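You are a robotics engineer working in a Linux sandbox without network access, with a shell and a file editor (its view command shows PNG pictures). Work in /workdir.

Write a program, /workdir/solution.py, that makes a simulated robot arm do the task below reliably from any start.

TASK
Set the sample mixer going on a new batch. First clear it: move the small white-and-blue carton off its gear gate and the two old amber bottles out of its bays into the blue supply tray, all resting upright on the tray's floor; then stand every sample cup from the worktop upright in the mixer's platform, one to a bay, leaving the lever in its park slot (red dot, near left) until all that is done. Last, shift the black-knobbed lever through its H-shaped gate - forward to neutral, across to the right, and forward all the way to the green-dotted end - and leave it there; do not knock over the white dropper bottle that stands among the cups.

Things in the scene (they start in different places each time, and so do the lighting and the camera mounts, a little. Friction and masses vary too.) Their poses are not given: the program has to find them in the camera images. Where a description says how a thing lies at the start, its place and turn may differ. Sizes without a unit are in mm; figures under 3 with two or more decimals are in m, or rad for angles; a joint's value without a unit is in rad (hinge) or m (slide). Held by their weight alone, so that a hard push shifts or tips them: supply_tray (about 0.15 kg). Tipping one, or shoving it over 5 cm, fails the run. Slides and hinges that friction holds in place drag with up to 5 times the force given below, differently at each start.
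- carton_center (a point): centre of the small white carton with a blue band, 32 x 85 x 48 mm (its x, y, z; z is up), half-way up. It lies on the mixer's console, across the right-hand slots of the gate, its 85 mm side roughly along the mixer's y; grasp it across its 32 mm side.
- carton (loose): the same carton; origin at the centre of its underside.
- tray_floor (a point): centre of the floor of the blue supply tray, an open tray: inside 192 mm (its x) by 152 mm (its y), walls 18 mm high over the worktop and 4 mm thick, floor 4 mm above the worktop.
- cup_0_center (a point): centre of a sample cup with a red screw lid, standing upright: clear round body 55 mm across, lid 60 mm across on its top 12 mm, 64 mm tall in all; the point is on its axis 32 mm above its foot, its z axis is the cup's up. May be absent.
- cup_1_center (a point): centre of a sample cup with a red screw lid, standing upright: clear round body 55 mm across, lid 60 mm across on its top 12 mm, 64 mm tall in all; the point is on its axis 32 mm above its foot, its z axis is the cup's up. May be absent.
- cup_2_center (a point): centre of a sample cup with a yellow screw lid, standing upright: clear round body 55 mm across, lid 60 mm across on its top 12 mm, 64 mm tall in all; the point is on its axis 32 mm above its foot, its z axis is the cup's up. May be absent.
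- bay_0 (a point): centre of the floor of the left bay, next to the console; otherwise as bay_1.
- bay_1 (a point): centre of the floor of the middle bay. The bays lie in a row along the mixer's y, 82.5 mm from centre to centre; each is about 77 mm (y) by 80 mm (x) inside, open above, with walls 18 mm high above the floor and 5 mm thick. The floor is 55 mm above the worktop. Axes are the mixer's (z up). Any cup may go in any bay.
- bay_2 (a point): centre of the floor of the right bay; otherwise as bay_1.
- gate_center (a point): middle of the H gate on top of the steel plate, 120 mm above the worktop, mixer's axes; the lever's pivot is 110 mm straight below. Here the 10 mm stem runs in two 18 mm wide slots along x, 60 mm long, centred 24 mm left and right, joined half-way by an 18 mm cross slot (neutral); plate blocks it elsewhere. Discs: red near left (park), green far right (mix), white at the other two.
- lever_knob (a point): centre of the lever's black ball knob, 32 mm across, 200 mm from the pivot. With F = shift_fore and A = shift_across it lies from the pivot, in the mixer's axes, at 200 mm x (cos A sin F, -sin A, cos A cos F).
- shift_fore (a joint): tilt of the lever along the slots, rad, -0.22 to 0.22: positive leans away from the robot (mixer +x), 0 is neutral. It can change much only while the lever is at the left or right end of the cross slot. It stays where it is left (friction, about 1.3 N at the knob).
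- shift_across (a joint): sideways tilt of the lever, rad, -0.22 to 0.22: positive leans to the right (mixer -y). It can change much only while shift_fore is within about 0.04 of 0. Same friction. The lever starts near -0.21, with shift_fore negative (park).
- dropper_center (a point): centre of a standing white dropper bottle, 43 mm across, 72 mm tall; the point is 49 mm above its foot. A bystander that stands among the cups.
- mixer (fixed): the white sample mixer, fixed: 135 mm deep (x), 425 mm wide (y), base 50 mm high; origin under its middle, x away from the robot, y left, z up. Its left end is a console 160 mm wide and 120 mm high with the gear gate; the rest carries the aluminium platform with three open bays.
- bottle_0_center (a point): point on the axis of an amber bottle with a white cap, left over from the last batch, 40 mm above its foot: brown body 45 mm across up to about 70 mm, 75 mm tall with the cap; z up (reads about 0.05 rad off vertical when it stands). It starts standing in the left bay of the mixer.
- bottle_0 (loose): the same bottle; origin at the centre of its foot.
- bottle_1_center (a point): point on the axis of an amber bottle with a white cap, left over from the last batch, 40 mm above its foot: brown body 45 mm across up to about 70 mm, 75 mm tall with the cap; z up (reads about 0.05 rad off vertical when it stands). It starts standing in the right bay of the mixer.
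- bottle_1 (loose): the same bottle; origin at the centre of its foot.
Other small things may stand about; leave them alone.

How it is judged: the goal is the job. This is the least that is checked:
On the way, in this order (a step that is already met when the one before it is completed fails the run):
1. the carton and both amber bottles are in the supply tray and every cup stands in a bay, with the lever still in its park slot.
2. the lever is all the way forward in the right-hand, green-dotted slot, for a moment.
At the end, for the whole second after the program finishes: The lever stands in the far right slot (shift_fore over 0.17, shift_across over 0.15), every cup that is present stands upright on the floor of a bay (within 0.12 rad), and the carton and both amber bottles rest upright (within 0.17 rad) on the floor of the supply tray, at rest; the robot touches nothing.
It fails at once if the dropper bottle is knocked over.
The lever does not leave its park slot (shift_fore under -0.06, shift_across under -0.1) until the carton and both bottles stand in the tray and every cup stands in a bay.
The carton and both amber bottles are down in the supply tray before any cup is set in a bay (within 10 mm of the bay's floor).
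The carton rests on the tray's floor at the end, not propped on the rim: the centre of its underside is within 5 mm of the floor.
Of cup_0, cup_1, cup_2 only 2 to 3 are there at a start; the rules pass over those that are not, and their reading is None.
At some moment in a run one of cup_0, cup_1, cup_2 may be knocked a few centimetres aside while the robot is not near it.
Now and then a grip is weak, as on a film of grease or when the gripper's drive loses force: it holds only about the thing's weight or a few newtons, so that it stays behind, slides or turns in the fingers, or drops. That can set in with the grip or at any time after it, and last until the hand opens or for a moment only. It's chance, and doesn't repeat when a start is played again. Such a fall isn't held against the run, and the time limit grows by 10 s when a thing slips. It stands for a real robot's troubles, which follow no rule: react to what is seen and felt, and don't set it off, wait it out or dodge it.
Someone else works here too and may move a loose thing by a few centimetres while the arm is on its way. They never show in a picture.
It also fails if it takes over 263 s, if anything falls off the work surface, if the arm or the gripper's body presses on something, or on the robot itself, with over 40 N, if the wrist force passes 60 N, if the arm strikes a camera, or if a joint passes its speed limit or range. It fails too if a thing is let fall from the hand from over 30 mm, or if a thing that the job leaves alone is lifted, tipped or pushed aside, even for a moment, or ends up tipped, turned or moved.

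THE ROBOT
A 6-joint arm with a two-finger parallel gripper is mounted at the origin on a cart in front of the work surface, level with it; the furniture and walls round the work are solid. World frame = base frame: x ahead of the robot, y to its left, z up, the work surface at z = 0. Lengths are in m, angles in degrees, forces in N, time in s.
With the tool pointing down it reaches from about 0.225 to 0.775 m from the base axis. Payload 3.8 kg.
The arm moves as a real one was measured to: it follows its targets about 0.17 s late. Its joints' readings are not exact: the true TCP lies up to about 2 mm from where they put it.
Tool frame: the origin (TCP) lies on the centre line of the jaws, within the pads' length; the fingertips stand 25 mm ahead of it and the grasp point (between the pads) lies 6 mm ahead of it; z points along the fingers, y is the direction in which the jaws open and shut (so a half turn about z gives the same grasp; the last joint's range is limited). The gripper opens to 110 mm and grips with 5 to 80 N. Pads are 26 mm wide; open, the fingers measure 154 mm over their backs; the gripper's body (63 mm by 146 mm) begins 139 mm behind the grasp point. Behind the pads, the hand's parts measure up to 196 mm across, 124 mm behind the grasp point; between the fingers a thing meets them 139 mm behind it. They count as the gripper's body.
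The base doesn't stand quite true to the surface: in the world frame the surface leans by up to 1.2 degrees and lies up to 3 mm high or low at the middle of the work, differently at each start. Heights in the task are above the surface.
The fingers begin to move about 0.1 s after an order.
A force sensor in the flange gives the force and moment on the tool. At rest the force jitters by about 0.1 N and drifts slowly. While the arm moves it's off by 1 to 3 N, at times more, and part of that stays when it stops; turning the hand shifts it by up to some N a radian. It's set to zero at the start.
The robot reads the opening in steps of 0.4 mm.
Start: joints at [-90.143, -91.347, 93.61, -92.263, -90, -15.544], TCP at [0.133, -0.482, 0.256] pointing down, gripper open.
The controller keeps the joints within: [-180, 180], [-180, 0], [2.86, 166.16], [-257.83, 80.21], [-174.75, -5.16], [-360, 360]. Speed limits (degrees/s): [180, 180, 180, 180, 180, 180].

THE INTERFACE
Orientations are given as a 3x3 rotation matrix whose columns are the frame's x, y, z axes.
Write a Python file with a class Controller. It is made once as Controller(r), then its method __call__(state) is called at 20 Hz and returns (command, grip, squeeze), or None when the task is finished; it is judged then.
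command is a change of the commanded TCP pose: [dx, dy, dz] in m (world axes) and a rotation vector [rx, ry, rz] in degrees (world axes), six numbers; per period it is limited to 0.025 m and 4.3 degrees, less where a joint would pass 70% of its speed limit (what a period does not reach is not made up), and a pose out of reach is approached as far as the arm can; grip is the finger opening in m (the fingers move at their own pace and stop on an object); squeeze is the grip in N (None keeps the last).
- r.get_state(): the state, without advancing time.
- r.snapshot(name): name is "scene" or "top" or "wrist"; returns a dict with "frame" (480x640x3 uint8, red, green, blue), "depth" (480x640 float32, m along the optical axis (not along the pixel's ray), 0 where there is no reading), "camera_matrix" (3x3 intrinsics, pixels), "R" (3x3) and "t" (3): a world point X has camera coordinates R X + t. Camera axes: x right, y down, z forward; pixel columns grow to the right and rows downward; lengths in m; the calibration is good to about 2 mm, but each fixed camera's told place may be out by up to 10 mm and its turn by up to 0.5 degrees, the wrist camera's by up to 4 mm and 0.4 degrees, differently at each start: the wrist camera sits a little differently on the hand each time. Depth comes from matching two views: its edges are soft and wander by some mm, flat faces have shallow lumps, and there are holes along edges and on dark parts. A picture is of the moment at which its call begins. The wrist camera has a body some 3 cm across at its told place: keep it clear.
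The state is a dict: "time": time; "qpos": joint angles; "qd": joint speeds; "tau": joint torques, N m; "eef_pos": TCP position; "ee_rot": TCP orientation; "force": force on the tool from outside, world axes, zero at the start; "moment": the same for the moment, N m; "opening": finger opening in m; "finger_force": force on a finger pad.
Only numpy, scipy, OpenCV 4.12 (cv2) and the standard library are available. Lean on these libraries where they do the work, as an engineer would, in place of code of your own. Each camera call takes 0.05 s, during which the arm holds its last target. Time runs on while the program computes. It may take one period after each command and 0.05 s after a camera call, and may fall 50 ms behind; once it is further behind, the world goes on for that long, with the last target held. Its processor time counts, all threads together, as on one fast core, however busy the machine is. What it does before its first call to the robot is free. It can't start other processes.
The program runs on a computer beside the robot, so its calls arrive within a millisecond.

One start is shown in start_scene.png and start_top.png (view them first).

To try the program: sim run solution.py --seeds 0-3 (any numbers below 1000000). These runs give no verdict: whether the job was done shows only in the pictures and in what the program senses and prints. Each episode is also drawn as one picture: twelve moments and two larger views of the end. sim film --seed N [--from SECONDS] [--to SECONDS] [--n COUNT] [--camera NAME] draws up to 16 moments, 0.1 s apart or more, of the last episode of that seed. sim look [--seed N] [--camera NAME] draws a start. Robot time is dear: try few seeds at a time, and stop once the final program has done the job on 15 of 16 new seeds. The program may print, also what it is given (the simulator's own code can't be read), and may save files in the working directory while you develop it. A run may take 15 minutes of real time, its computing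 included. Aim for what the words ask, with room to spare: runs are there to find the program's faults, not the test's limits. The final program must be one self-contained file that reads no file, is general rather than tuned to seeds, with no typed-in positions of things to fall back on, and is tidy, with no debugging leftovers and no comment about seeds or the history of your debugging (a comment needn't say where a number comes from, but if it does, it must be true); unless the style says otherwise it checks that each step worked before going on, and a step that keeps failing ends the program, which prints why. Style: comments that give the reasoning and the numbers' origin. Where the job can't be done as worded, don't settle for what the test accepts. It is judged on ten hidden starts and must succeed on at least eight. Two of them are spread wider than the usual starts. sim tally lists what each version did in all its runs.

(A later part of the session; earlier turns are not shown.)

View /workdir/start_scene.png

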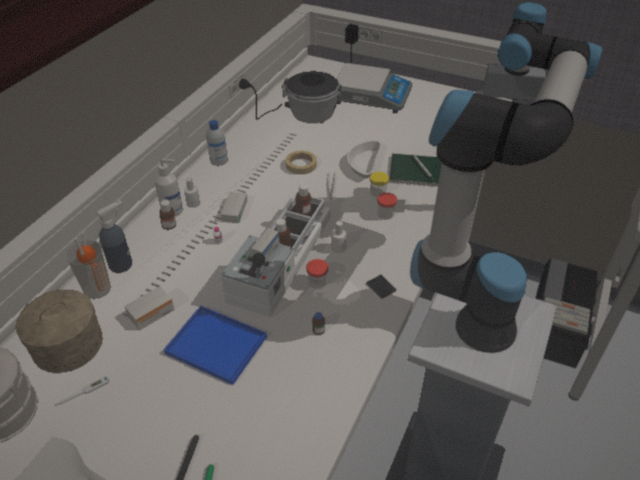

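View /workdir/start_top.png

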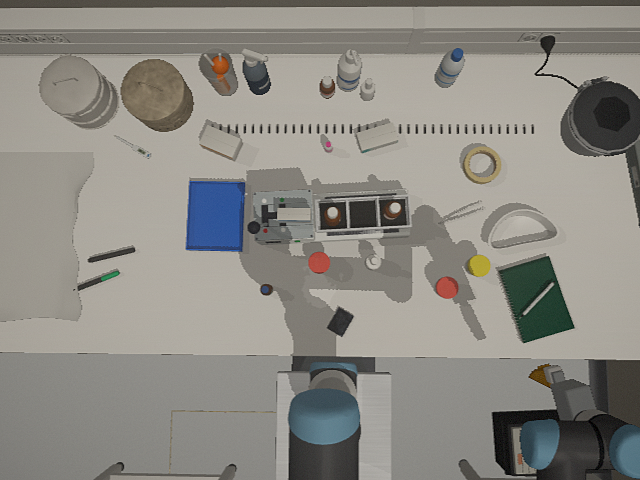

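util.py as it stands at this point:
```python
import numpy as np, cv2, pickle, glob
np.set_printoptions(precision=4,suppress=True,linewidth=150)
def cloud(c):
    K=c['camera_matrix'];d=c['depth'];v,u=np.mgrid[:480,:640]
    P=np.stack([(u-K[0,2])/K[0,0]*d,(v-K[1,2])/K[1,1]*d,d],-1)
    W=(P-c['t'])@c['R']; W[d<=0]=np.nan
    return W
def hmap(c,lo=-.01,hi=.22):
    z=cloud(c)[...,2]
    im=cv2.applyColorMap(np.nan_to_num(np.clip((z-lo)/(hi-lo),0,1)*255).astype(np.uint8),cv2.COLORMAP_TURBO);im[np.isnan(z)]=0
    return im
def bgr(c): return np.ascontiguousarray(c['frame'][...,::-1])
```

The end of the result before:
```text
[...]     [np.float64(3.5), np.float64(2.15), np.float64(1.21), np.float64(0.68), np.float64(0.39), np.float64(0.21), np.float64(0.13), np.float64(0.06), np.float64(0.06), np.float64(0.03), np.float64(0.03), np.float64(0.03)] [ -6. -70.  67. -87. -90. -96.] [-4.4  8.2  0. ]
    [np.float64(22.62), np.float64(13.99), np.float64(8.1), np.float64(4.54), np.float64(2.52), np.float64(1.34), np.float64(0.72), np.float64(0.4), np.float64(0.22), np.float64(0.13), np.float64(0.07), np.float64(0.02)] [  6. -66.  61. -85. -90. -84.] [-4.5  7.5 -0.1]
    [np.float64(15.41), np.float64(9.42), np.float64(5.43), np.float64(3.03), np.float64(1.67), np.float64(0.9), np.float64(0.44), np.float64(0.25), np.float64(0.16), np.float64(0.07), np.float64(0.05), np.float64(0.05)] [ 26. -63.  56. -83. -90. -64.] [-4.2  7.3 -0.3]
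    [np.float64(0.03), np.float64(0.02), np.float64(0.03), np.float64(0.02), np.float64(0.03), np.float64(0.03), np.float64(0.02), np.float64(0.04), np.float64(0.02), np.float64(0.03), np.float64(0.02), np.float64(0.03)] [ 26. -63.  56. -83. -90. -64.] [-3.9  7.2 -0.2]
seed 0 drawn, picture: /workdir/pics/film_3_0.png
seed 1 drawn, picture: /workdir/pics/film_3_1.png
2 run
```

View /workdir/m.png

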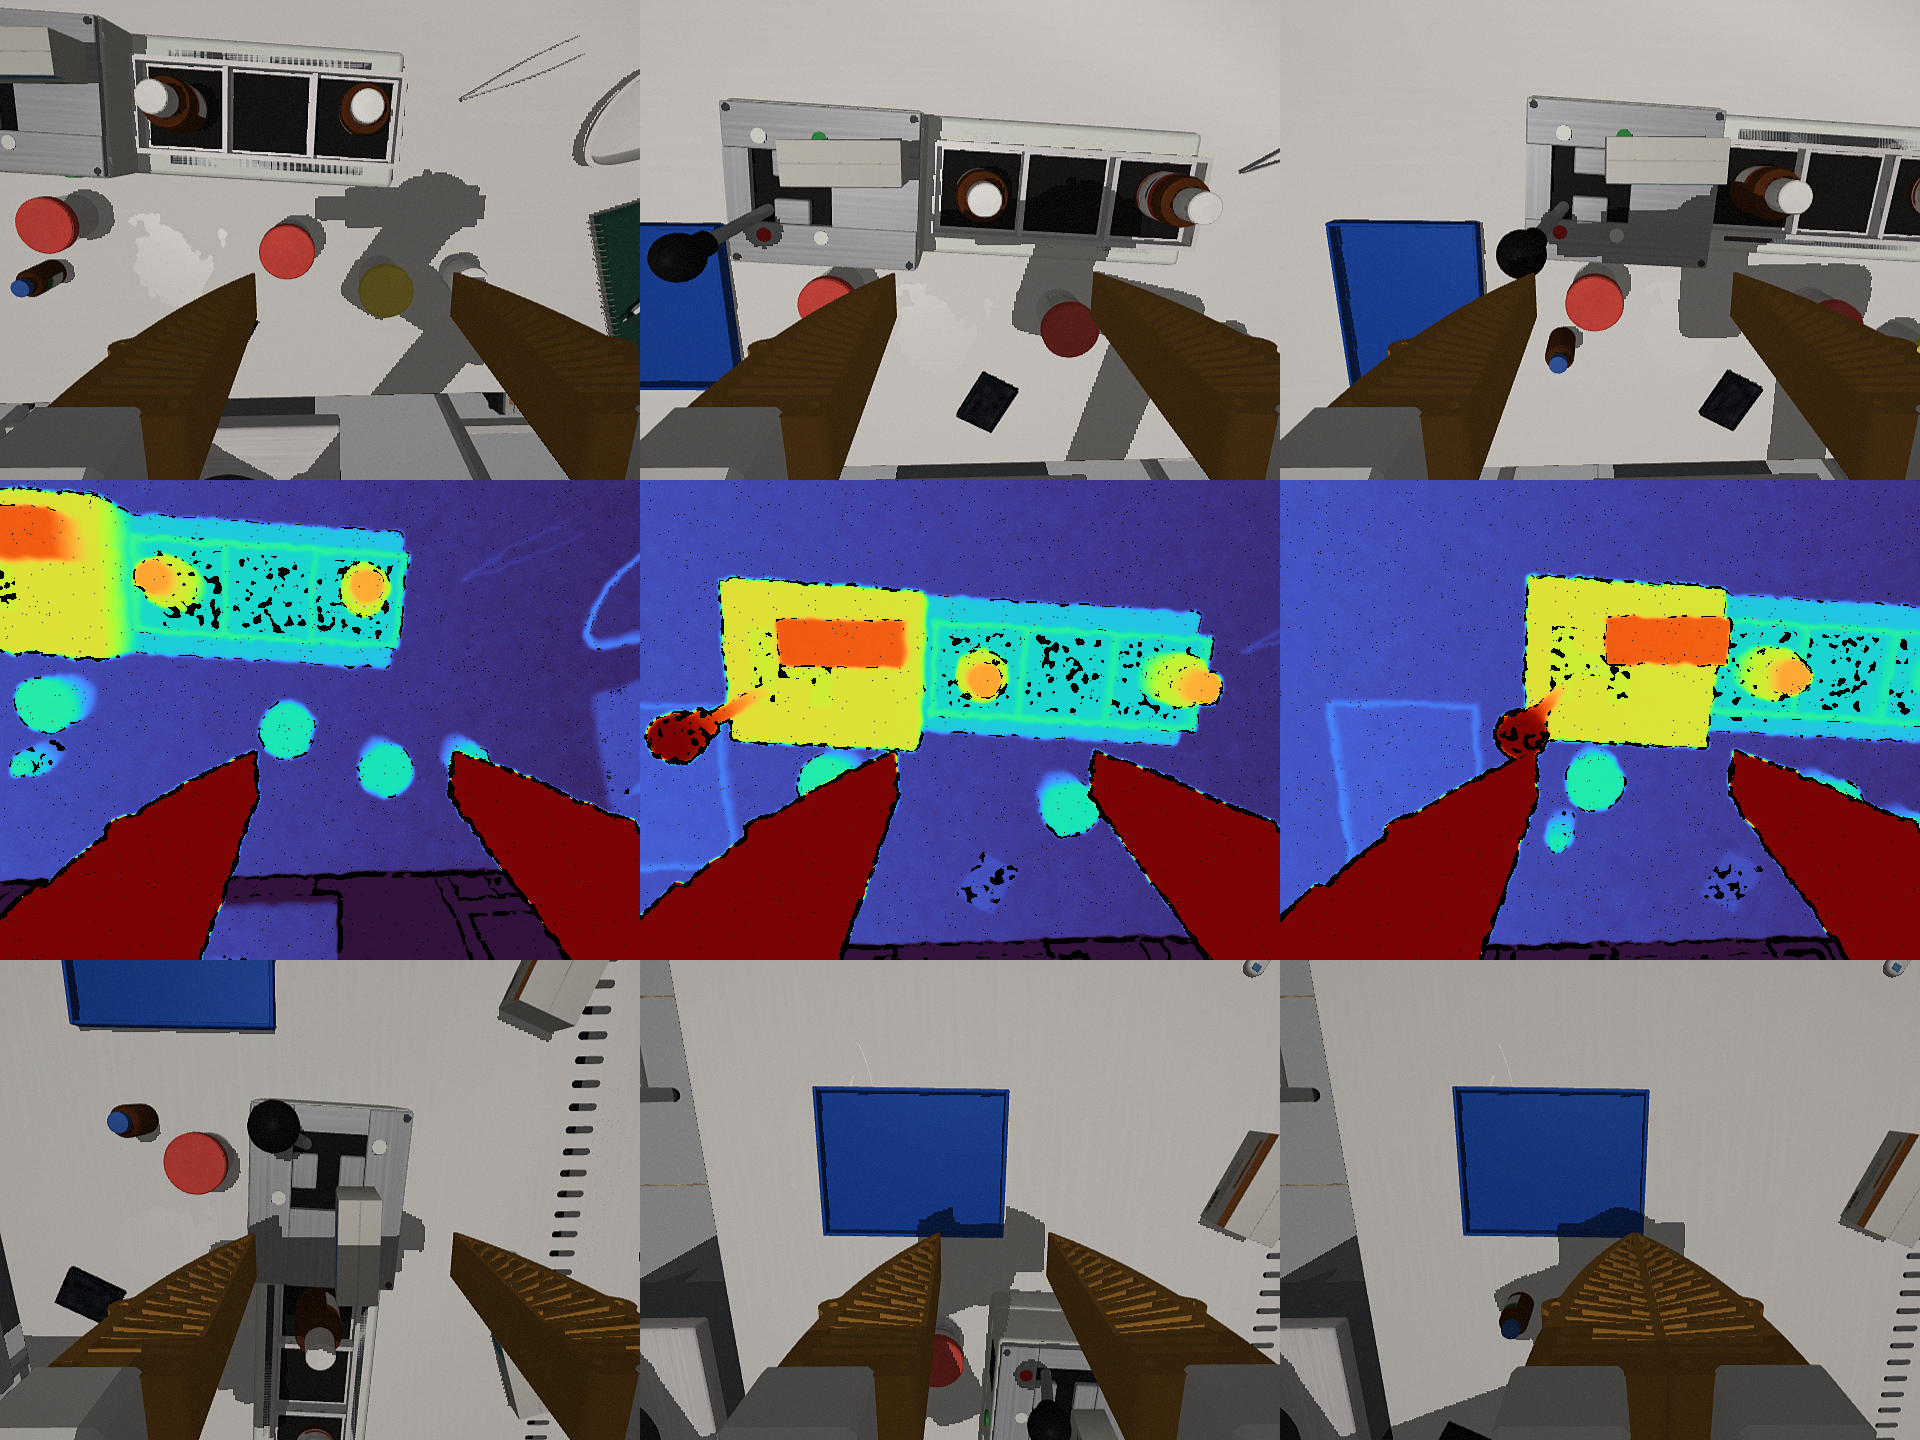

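```bash
cd /workdir; cat > a1.py <<'E'
from util import *
out=[]
for f in sorted(glob.glob('data/p1*')):
    d=pickle.load(open(f,'rb'));w=d['w']
    for c in [d['top']]+w[:6]:
        W=cloud(c);P=W[(abs(W[...,2])<.02)&(W[...,0]>.25)&(W[...,0]<.85)&(abs(W[...,1])<.6)]
        for t in(.02,.008,.004,.003,.002):
            A=np.c_[P[:,0]-.5,P[:,1],np.ones(len(P))];q=np.linalg.lstsq(A,P[:,2],rcond=None)[0];r=P[:,2]-A@q
            if t>.003:sd=r.std()
            P=P[abs(r)<t]
        print(q,sd)
    c=w[1];W=cloud(c);A=lambda W:(W[...,0]-.5)*q[0]+W[...,1]*q[1]+q[2]
    h=W[...,2]-A(W)
    m=(h>.112)&(h<.128)&(c['depth']>.24)
    n,l,s,_=cv2.connectedComponentsWithStats(cv2.morphologyEx(m.astype(np.uint8),cv2.MORPH_OPEN,np.ones((5,5))))
    k=1+s[1:,4].argmax();r=cv2.minAreaRect(W[l==k][:,:2].astype(np.float32));print(r,np.median(h[l==k]))
    a=np.radians((r[2]+45)%90-45);R=np.array([[np.cos(a),-np.sin(a)],[np.sin(a),np.cos(a)]])
    row=[]
    for H in(.12,.073):
        v,u=np.mgrid[:400,:960];xy=np.stack([.1-v*.0005,.11-u*.0005],-1)@R.T+r[0]
        X=np.dstack([xy,A(xy)+H])@c['R'].T+c['t'];uv=(X/X[...,2:])@c['camera_matrix'].T
        im=cv2.remap(bgr(c),uv[...,0].astype(np.float32),uv[...,1].astype(np.float32),1)
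        for y in range(20,960,40): cv2.line(im,(y,0),(y,10+10*(y%200==20)),(0,0,255))
        for x in range(0,400,40): cv2.line(im,(0,x),(10+10*(x==200),x),(0,0,255))
        row.append(im)
    out.append(np.hstack(row))
    for c in (w[4],w[6]):
      st=c['st'];T=(cloud(c)-st['eef_pos'])@st['ee_rot'];T=T[T[...,2]<.035]
      for z in np.arange(.025,-.12,-.01):
        for sg in(1,-1):
          p=T[(abs(T[:,2]-z)<.002)&(T[:,1]*sg>0)]
          if len(p)>5:print(round(z,3),np.percentile(p[:,0],[2,50,98]),np.percentile(p[:,1],[1,99]),end=' | ')
        print()
cv2.imwrite('m.png',np.vstack(out))
E
python3 a1.py
```

View /workdir/m.png

View /workdir/pics/film_3_1.png

```text
[-0.0029  0.0115  0.0082] 0.0037034159410317905
[-0.0016  0.0158  0.0048] 0.0014104266709324556
[-0.0023  0.0173  0.0044] 0.0015764309242743797
[-0.0018  0.0171  0.0036] 0.0016829200667473766
[-0.0051  0.009   0.0047] 0.0014189276401457354
[-0.0053  0.01    0.0049] 0.0016729692433608671
[-0.006   0.0092  0.0052] 0.0018111547658718585
((0.5699514746665955, 0.12521375715732574), (0.1607861965894699, 0.13262377679347992), 86.71077728271484) 0.1201027434794379
0.025 [-0.0086 -0.0001  0.0333] [0.0545 0.1345] | 0.025 [-0.0092  0.0027  0.031 ] [-0.125  -0.0575] | 
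0.015 [-0.0104 -0.0029  0.0596] [0.0536 0.1935] | 0.015 [-0.0107 -0.0012  0.0309] [-0.0891 -0.0558] | 
0.005 [-0.0104 -0.0072  0.0161] [0.0531 0.0789] | 0.005 [-0.0107 -0.0031  0.024 ] [-0.1085 -0.0553] | 
-0.005 [-0.0103 -0.0075  0.0195] [0.0536 0.1012] | -0.005 [-0.0107 -0.0053  0.0201] [-0.1034 -0.0547] | 
-0.015 [-0.0107 -0.0084  0.0174] [0.0537 0.0962] | -0.015 [-0.0108 -0.0075  0.0186] [-0.1017 -0.055 ] | 
-0.025 [-0.0105 -0.009   0.0195] [0.0535 0.0973] | -0.025 [-0.011  -0.0081  0.018 ] [-0.0936 -0.0554] | 
-0.035 [-0.011  -0.0098  0.016 ] [0.0534 0.0882] | -0.035 [-0.0115 -0.0087  0.0156] [-0.0931 -0.055 ] | 
-0.045 [-0.0112 -0.0098  0.0202] [0.0527 0.0978] | -0.045 [-0.0116 -0.0095  0.0182] [-0.0957 -0.0551] | 
-0.055 [-0.0112 -0.01    0.0138] [0.0528 0.0992] | -0.055 [-0.0118 -0.01    0.0135] [-0.0974 -0.0557] | 
-0.065 [-0.0112 -0.0098  0.0121] [0.0527 0.0979] | -0.065 [-0.0116 -0.0101  0.0144] [-0.0922 -0.0555] | 
-0.075 [-0.0112 -0.01    0.0148] [0.0528 0.0995] | -0.075 [-0.0114 -0.01    0.0132] [-0.0867 -0.0558] | 
-0.085 [-0.0114 -0.0102  0.0108] [0.0526 0.096 ] | -0.085 [-0.0116 -0.0098  0.0128] [-0.0785 -0.0556] | 
-0.095 [-0.0118 -0.0107  0.0112] [0.0529 0.0946] | -0.095 [-0.0118 -0.0059  0.0124] [-0.0715 -0.0555] | 
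-0.105 [-0.0133 -0.0121  0.0032] [0.0648 0.0944] | -0.105 [0.0019 0.004  0.0058] [-0.0688 -0.0673] | 
-0.115 [-0.0133 -0.0122 -0.0056] [0.0645 0.0912] | 
0.025 [-0.0087 -0.0047  0.1007] [0.0006 0.0812] | 0.025 [-0.0087 -0.0022  0.0756] [-0.1205 -0.0015] | 
0.015 [-0.0106 -0.009   0.0185] [0.0001 0.0368] | 0.015 [-0.011  -0.0094  0.077 ] [-0.1232 -0.0003] | 
0.005 [-0.011  -0.0091  0.0021] [0.0003 0.0385] | 0.005 [-0.0113 -0.01   -0.0004] [-0.0399 -0.0003] | 
-0.005 [-0.0108 -0.0095  0.0099] [0.     0.0382] | -0.005 [-0.0114 -0.0098  0.0067] [-0.0594 -0.0003] | 
-0.015 [-0.0115 -0.0098  0.0018] [0.0003 0.0414] | -0.015 [-0.0107 -0.0096  0.0033] [-0.0508 -0.0002] | 
-0.025 [-0.0117 -0.0101  0.0002] [0.0003 0.037 ] | -0.025 [-0.0111 -0.01    0.0033] [-0.0569 -0.0004] | 
-0.035 [-0.0113 -0.01   -0.001 ] [0.0003 0.042 ] | -0.035 [-0.0116 -0.0103 -0.0001] [-0.0518 -0.0004] | 
-0.045 [-0.0114 -0.0102 -0.0062] [0.0005 0.0391] | -0.045 [-0.0112 -0.0102 -0.0043] [-0.0516 -0.0004] | 
-0.055 [-0.0115 -0.0102 -0.0057] [0.0003 0.0397] | -0.055 [-0.0116 -0.0106 -0.0092] [-0.0426 -0.0003] | 
-0.065 [-0.0115 -0.0104 -0.0085] [0.0004 0.0379] | -0.065 [-0.0117 -0.0107 -0.0023] [-0.0607 -0.0005] | 
-0.075 [-0.0114 -0.0103 -0.0079] [0.0004 0.0396] | -0.075 [-0.0119 -0.0106 -0.0089] [-0.0445 -0.0004] | 
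-0.085 [-0.0114 -0.0105 -0.0092] [0.0004 0.0377] | -0.085 [-0.0115 -0.0106 -0.0089] [-0.0519 -0.0007] | 
-0.095 [-0.012  -0.011  -0.0086] [0.0003 0.043 ] | -0.095 [-0.0121 -0.0111 -0.0013] [-0.0454 -0.0004] | 
-0.105 [-0.0134 -0.0124 -0.0028] [0.0092 0.0413] | -0.105 [-0.0136 -0.0125  0.0027] [-0.0451 -0.0135] | 
-0.115 [-0.0136 -0.0125 -0.0096] [0.0105 0.0405] | -0.115 [-0.0138 -0.0127 -0.0063] [-0.0437 -0.0137] | 
[-0.0215  0.0047 -0.0012] 0.0037493419595594486
[-0.0178 -0.0005  0.0043] 0.0013125012424648108
[-0.0179  0.001   0.0042] 0.0016107431694840032
[-0.0177  0.0008  0.004 ] 0.0016614927627424119
[-0.0168 -0.0037  0.0044] 0.0014114049091198803
[-0.0167 -0.0031  0.0047] 0.0015846076218081482
[-0.0175 -0.0024  0.0051] 0.0019685322747186895
((0.6584023833274841, 0.20260915160179138), (0.12994304299354553, 0.15838445723056793), 4.865088939666748) 0.11879439591873615
0.025 [-0.0091  0.0059  0.0349] [0.0583 0.0851] | 0.025 [-0.008   0.0005  0.0313] [-0.1353 -0.053 ] | 
0.015 [-0.0114 -0.0085  0.0266] [0.0568 0.0824] | 0.015 [-0.012  -0.0043  0.021 ] [-0.0886 -0.0507] | 
0.005 [-0.0114 -0.0088  0.0164] [0.0566 0.0868] | 0.005 [-0.0116 -0.0073  0.019 ] [-0.1317 -0.0503] | 
-0.005 [-0.0117 -0.0083  0.0234] [0.0569 0.1166] | -0.005 [-0.0111 -0.0051  0.0164] [-0.0827 -0.0511] | 
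-0.015 [-0.0117 -0.0092  0.0246] [0.0569 0.1547] | -0.015 [-0.012  -0.0085  0.0137] [-0.0825 -0.0516] | 
-0.025 [-0.012  -0.0101  0.0136] [0.0566 0.1081] | -0.025 [-0.0125 -0.0095  0.0151] [-0.0944 -0.0516] | 
-0.035 [-0.0122 -0.0105  0.0141] [0.0565 0.1023] | -0.035 [-0.0128 -0.01    0.0137] [-0.1023 -0.0513] | 
-0.045 [-0.0118 -0.0105  0.0146] [0.0567 0.1117] | -0.045 [-0.0125 -0.0105  0.0149] [-0.0912 -0.0513] | 
-0.055 [-0.0123 -0.0109  0.0134] [0.0567 0.1003] | -0.055 [-0.0124 -0.0105  0.0132] [-0.0924 -0.0515] | 
-0.065 [-0.012  -0.0109  0.0135] [0.0564 0.1117] | -0.065 [-0.0127 -0.0112  0.0137] [-0.0886 -0.0514] | 
-0.075 [-0.012  -0.0109  0.0105] [0.0567 0.1043] | -0.075 [-0.0127 -0.0113  0.0114] [-0.0853 -0.0511] | 
-0.085 [-0.0123 -0.0112  0.0105] [0.0568 0.0991] | -0.085 [-0.0126 -0.0111  0.0116] [-0.0783 -0.0512] | 
-0.095 [-0.0128 -0.0116  0.0105] [0.0565 0.0975] | -0.095 [-0.013  -0.0102  0.0114] [-0.0713 -0.0512] | 
-0.105 [-0.0143 -0.0132  0.0035] [0.0682 0.0963] | -0.105 [-0.0129 -0.004   0.0049] [-0.0652 -0.0629] | 
-0.115 [-0.0143 -0.0133 -0.0054] [0.0685 0.0908] | 
0.025 [-0.0101 -0.0048  0.0398] [0.0024 0.0573] | 0.025 [-0.0087 -0.0043  0.0278] [-0.0667 -0.0001] | 
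0.015 [-0.0121 -0.011   0.0068] [0.0001 0.0386] | 0.015 [-0.0099 -0.0086  0.0617] [-0.1136 -0.0005] | 
0.005 [-0.0121 -0.0109 -0.0031] [0.0004 0.0389] | 0.005 [-0.0108 -0.0099 -0.0046] [-0.0263 -0.0005] | 
-0.005 [-0.012  -0.0107 -0.0069] [0.0002 0.0291] | -0.005 [-0.0119 -0.0104  0.0048] [-0.0471 -0.0003] | 
-0.015 [-0.0122 -0.0109  0.0069] [0.0002 0.0494] | -0.015 [-0.0118 -0.0109  0.0107] [-0.0556 -0.0007] | 
-0.025 [-0.0122 -0.0112 -0.0038] [0.0007 0.0462] | -0.025 [-0.0125 -0.0111 -0.0073] [-0.0278 -0.0003] | 
-0.035 [-0.0124 -0.0112 -0.002 ] [0.0013 0.0458] | -0.035 [-0.0123 -0.0114 -0.0099] [-0.0307 -0.0005] | 
-0.045 [-0.0123 -0.0111 -0.005 ] [0.0001 0.044 ] | -0.045 [-0.0123 -0.0112 -0.0062] [-0.0435 -0.0004] | 
-0.055 [-0.0124 -0.0114 -0.0058] [0.0006 0.0432] | -0.055 [-0.0122 -0.0113 -0.0086] [-0.0387 -0.0004] | 
-0.065 [-0.0123 -0.0115 -0.0097] [0.0005 0.0435] | -0.065 [-0.0125 -0.0115 -0.0093] [-0.0423 -0.0004] | 
-0.075 [-0.0125 -0.0115 -0.0089] [0.0002 0.0438] | -0.075 [-0.0129 -0.0117 -0.0098] [-0.0364 -0.0004] | 
-0.085 [-0.0127 -0.0116 -0.0085] [0.0005 0.0481] | -0.085 [-0.0125 -0.0114 -0.007 ] [-0.0524 -0.0003] | 
-0.095 [-0.0131 -0.0121 -0.0073] [0.0002 0.0453] | -0.095 [-0.0131 -0.0121 -0.01  ] [-0.0439 -0.0004] | 
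-0.105 [-0.0144 -0.0134 -0.0022] [0.0137 0.0459] | -0.105 [-0.0145 -0.0135  0.0029] [-0.0406 -0.0089] | 
-0.115 [-0.0146 -0.0136 -0.0097] [0.0146 0.045 ] | -0.115 [-0.0146 -0.0136 -0.0068] [-0.0408 -0.0092] |
```

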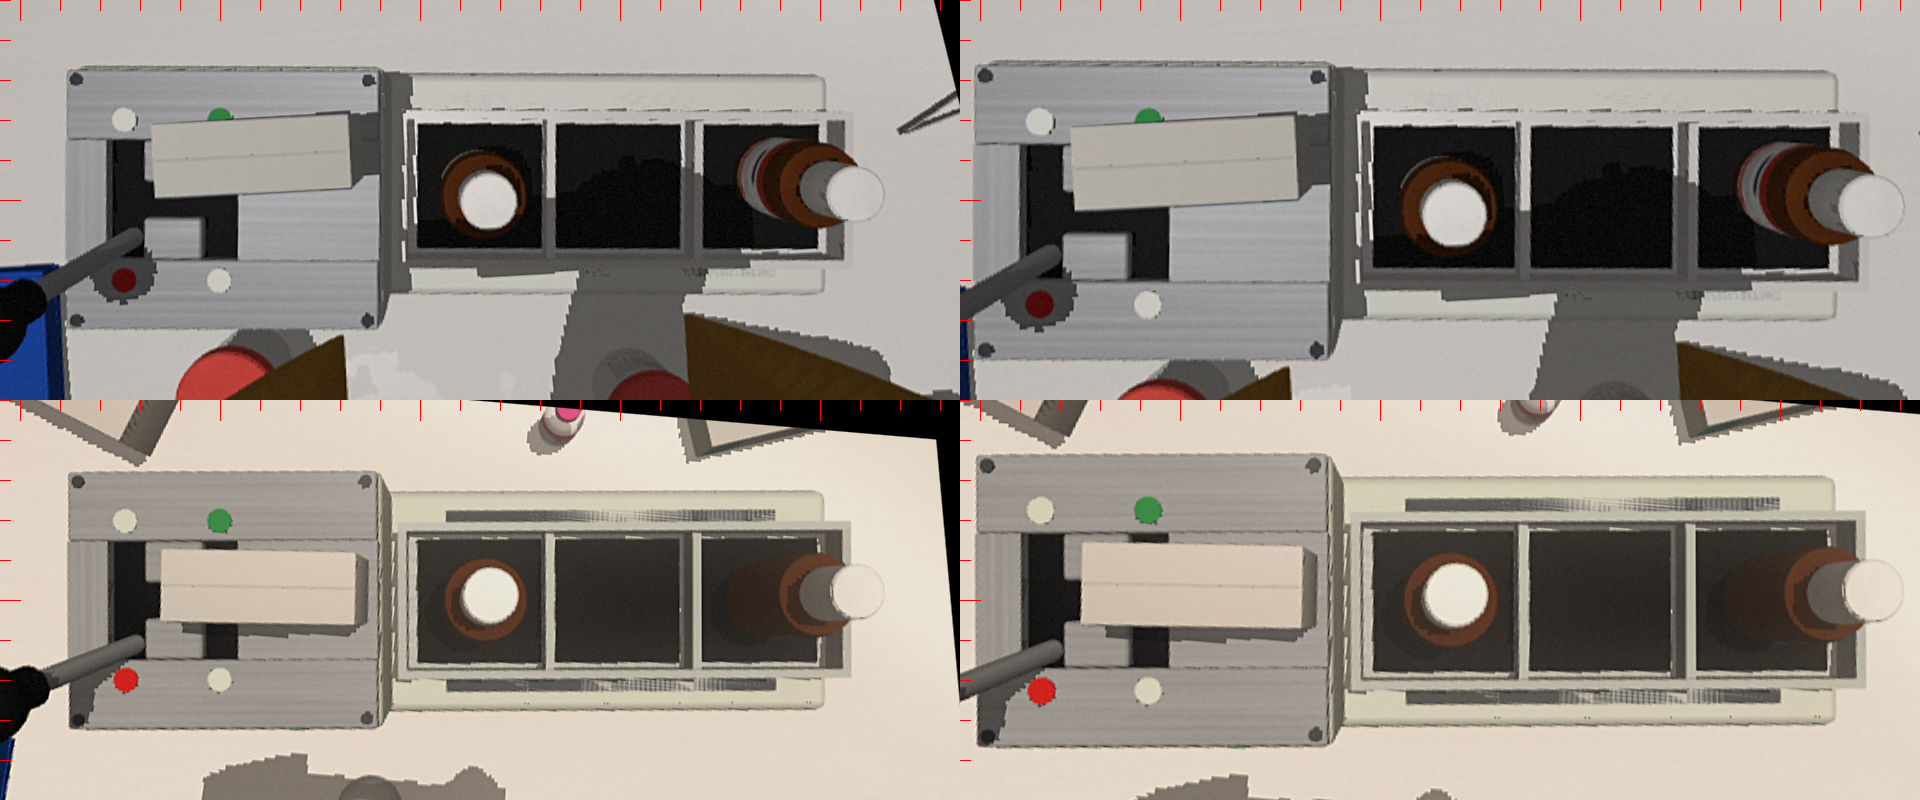

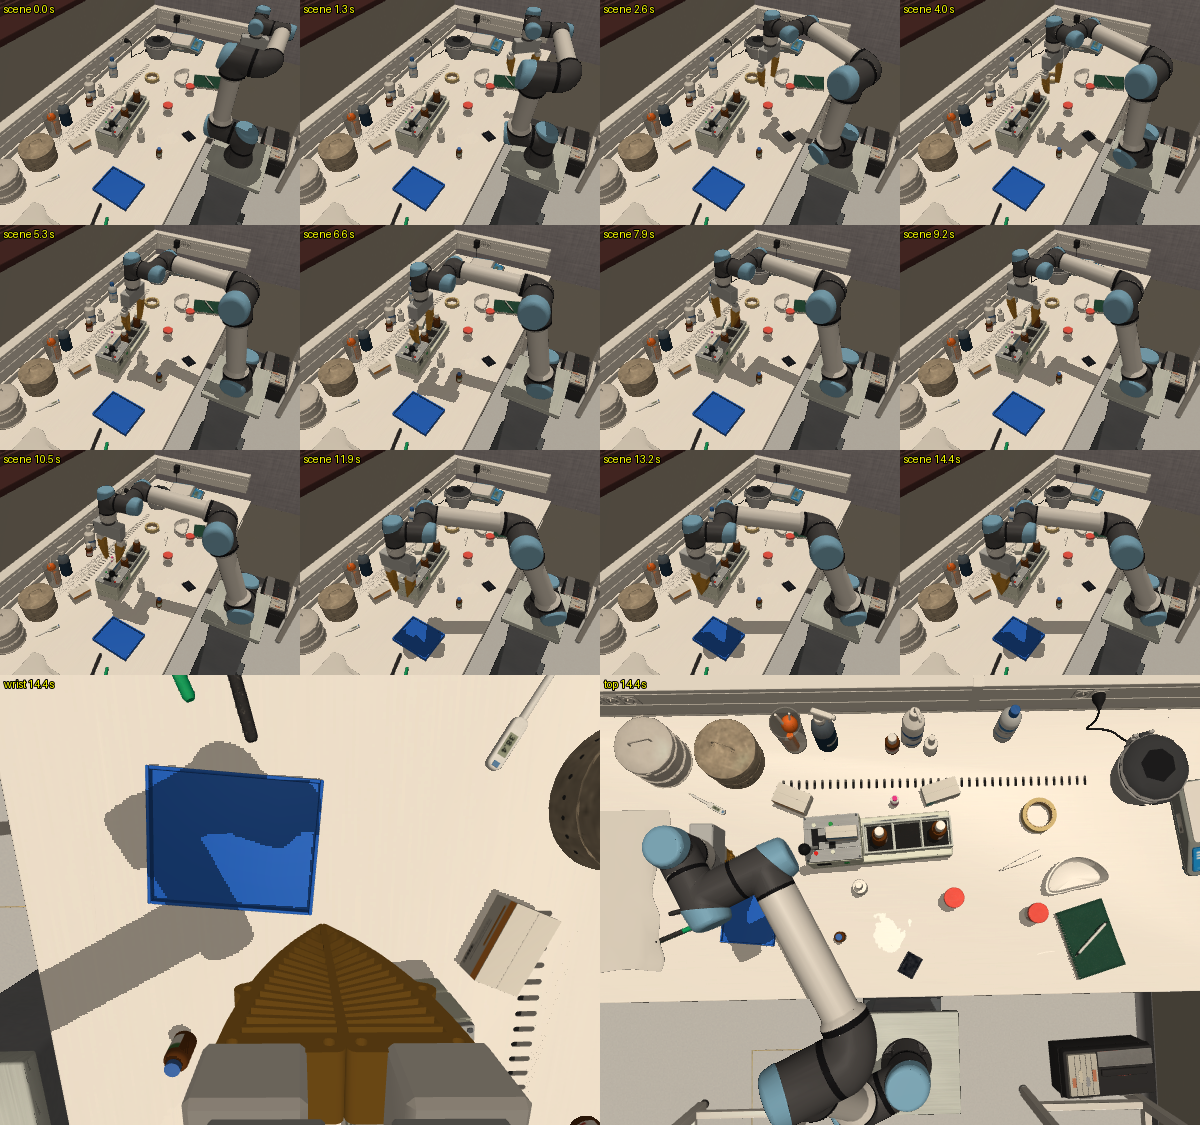

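```bash
cd /workdir; cat > a2.py <<'E'
from util import *
rows=[]
for f,q in zip(sorted(glob.glob('data/p1*')),[(-.002,.017,.0042),(-.0178,.001,.0042)]):
    d=pickle.load(open(f,'rb'));w=d['w']
    for c in w[:6]:
        st=c['st'];print(st['ee_rot'].T@(-c['R'].T@c['t']-st['eef_pos']))
    row=[]
    for c in w[:2]:
        W=cloud(c);h=W[...,2]-((W[...,0]-.5)*q[0]+W[...,1]*q[1]+q[2])
        hsv=cv2.cvtColor(c['frame'],cv2.COLOR_RGB2HSV)
        for lo,hi,amin,amax in((.124,.14,500,1600),(.058,.07,1700,3500)):
          n,l,s,_=cv2.connectedComponentsWithStats(((h>lo)&(h<hi)).astype(np.uint8))
          for k in range(1,n):
            if amin<s[k,4]<amax and .7<s[k,2]/s[k,3]<1.4 and s[k,4]>.6*s[k,2]*s[k,3]:
                ce=W[l==k].mean(0);r=np.linalg.norm(W[...,:2]-ce[:2],axis=-1);m=r<.045
                im=np.full((450,240,3),(90,140,90),np.uint8)
                im[np.clip(449-(h[m]*3000).astype(int),0,449),(r[m]*3000).astype(int)]=bgr(c)[m]
                for z in range(0,450,30):im[449-z,200:]=0
                for z in range(0,240,30):im[:10,z]=0
                row.append(im);print(ce,np.median(h[l==k]),np.median(hsv[l==k],0))
    rows.append(np.hstack((row+[im*0]*8)[:8]))
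cv2.imwrite('m.png',np.vstack(rows))
d=pickle.load(open(sorted(glob.glob('data/p1*'))[0],'rb'))
E
python3 a2.py
```

View /workdir/m.png

```text
[-0.0829  0.0165 -0.1965]
[-0.0829  0.0165 -0.1965]
[-0.0829  0.0165 -0.1965]
[-0.0829  0.0165 -0.1965]
[-0.0829  0.0165 -0.1964]
[-0.0829  0.0165 -0.1965]
[0.4436 0.1465 0.0712] 0.06477768015632408 [  2. 182. 171.]
[ 0.4151 -0.1024  0.0673] 0.06498575691985888 [  2. 180. 178.]
[ 0.3697 -0.2103  0.0657] 0.06508340571298565 [ 25. 176.  85.]
[ 0.4181 -0.1018  0.0669] 0.06451379568018852 [  2. 181.  84.]
[-0.0829  0.0165 -0.1964]
[-0.0829  0.0165 -0.1965]
[-0.0829  0.0165 -0.1965]
[-0.0829  0.0165 -0.1965]
[-0.0829  0.0165 -0.1965]
[-0.0829  0.0165 -0.1965]
[ 0.4909 -0.1442  0.0683] 0.06426072053566761 [  3. 169. 177.]
[ 0.4467 -0.3816  0.0691] 0.06466712055586787 [  3. 174. 169.]
```

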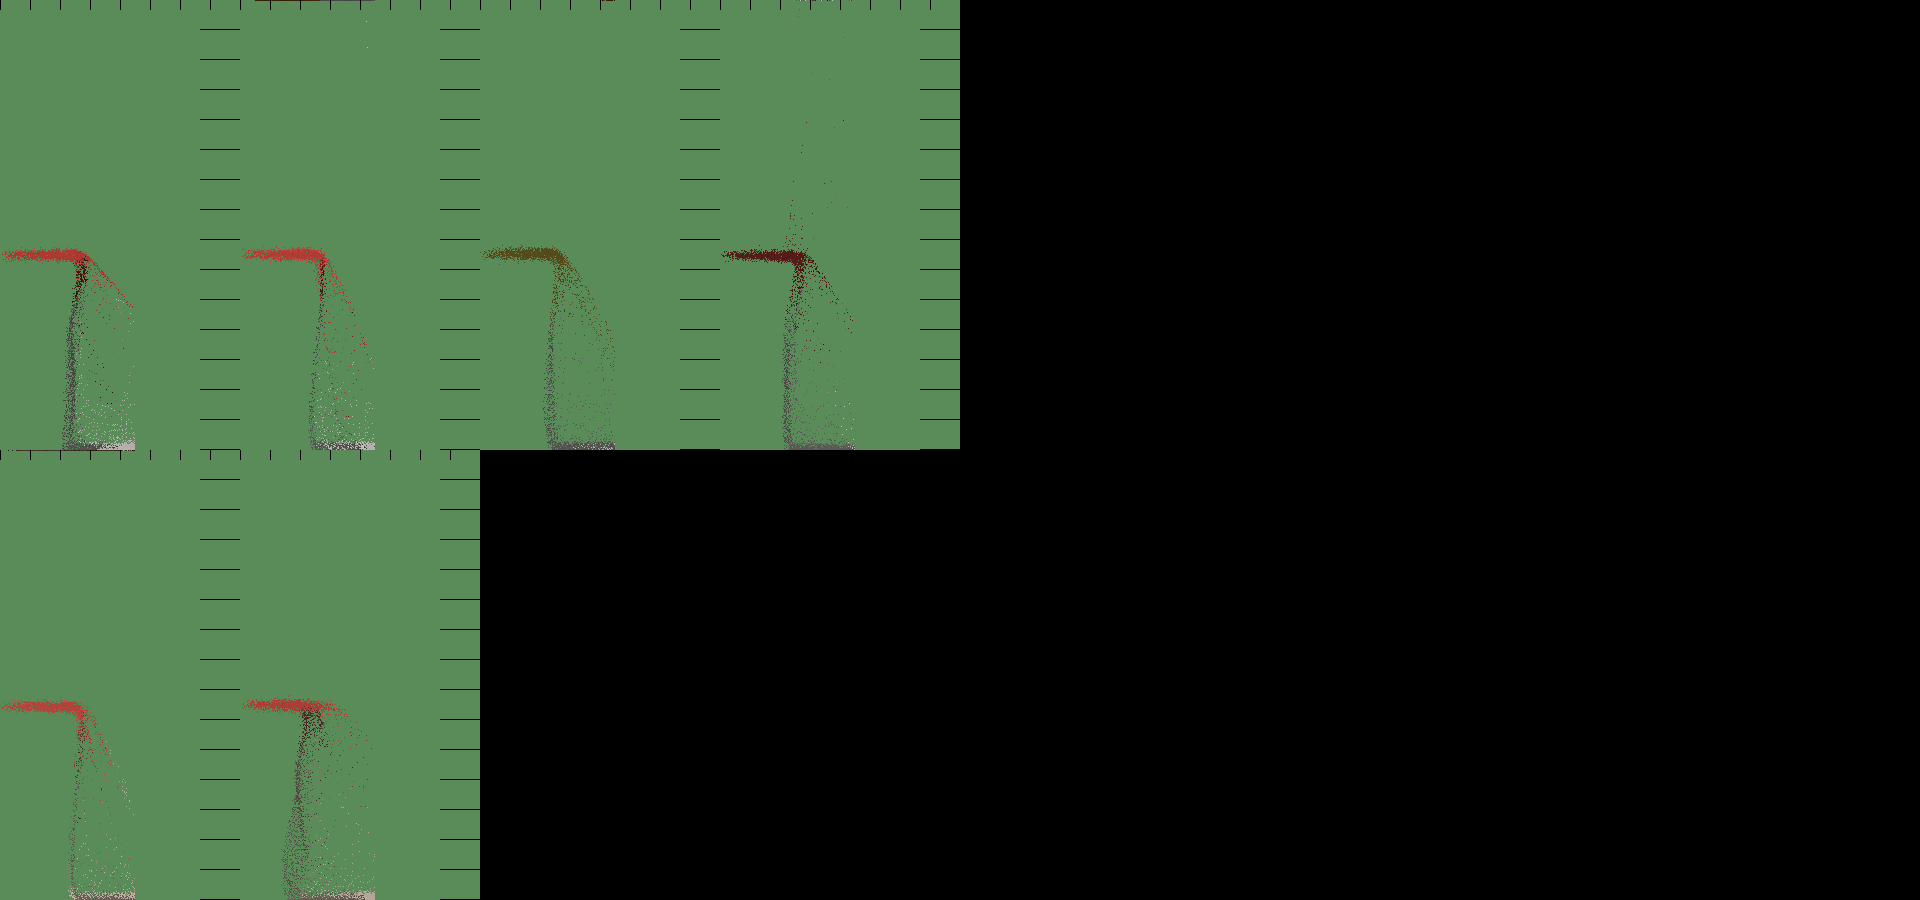

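```bash
cd /workdir; sed -i 's/((.124,.14,500,1600),(.058,.07,1700,3500))/((.139,.16,500,2600),)/; s/h\[m\]\*3000/(h[m]-.04)*3000/' a2.py; python3 a2.py | tail -12
```

View /workdir/m.png

```text
[ 0.5654 -0.0068  0.1504] 0.1470999014488457 [ 18.  12. 211.]
[ 0.5597 -0.175   0.147 ] 0.1466377490222011 [ 18.  13. 198.]
[-0.0829  0.0165 -0.1964]
[-0.0829  0.0165 -0.1965]
[-0.0829  0.0165 -0.1965]
[-0.0829  0.0165 -0.1965]
[-0.0829  0.0165 -0.1965]
[-0.0829  0.0165 -0.1965]
[ 0.6813 -0.0986  0.1467] 0.14635807279996463 [ 18.  36. 190.]
[0.6676 0.0687 0.1465] 0.14568092125950702 [ 16.  39. 187.]
[ 0.6882 -0.0972  0.1459] 0.14580028249770624 [ 18.  32. 230.]
[0.6718 0.0701 0.1466] 0.14579745775120614 [ 23.  22. 233.]
```

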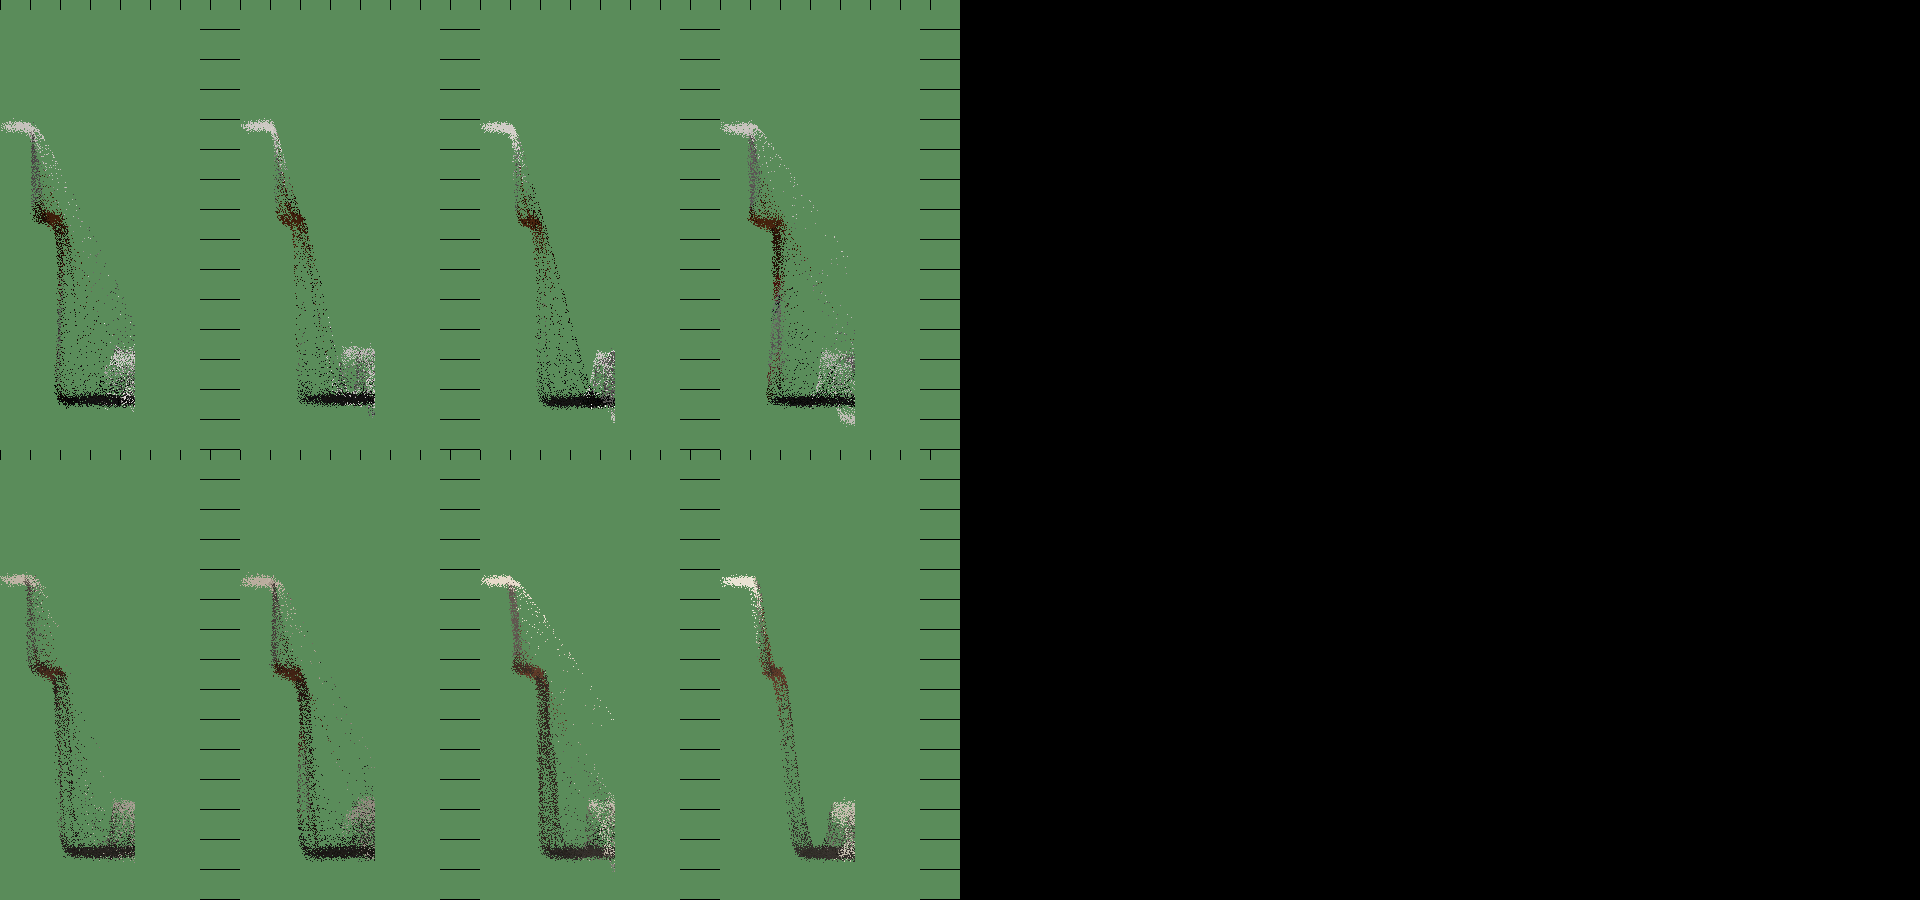

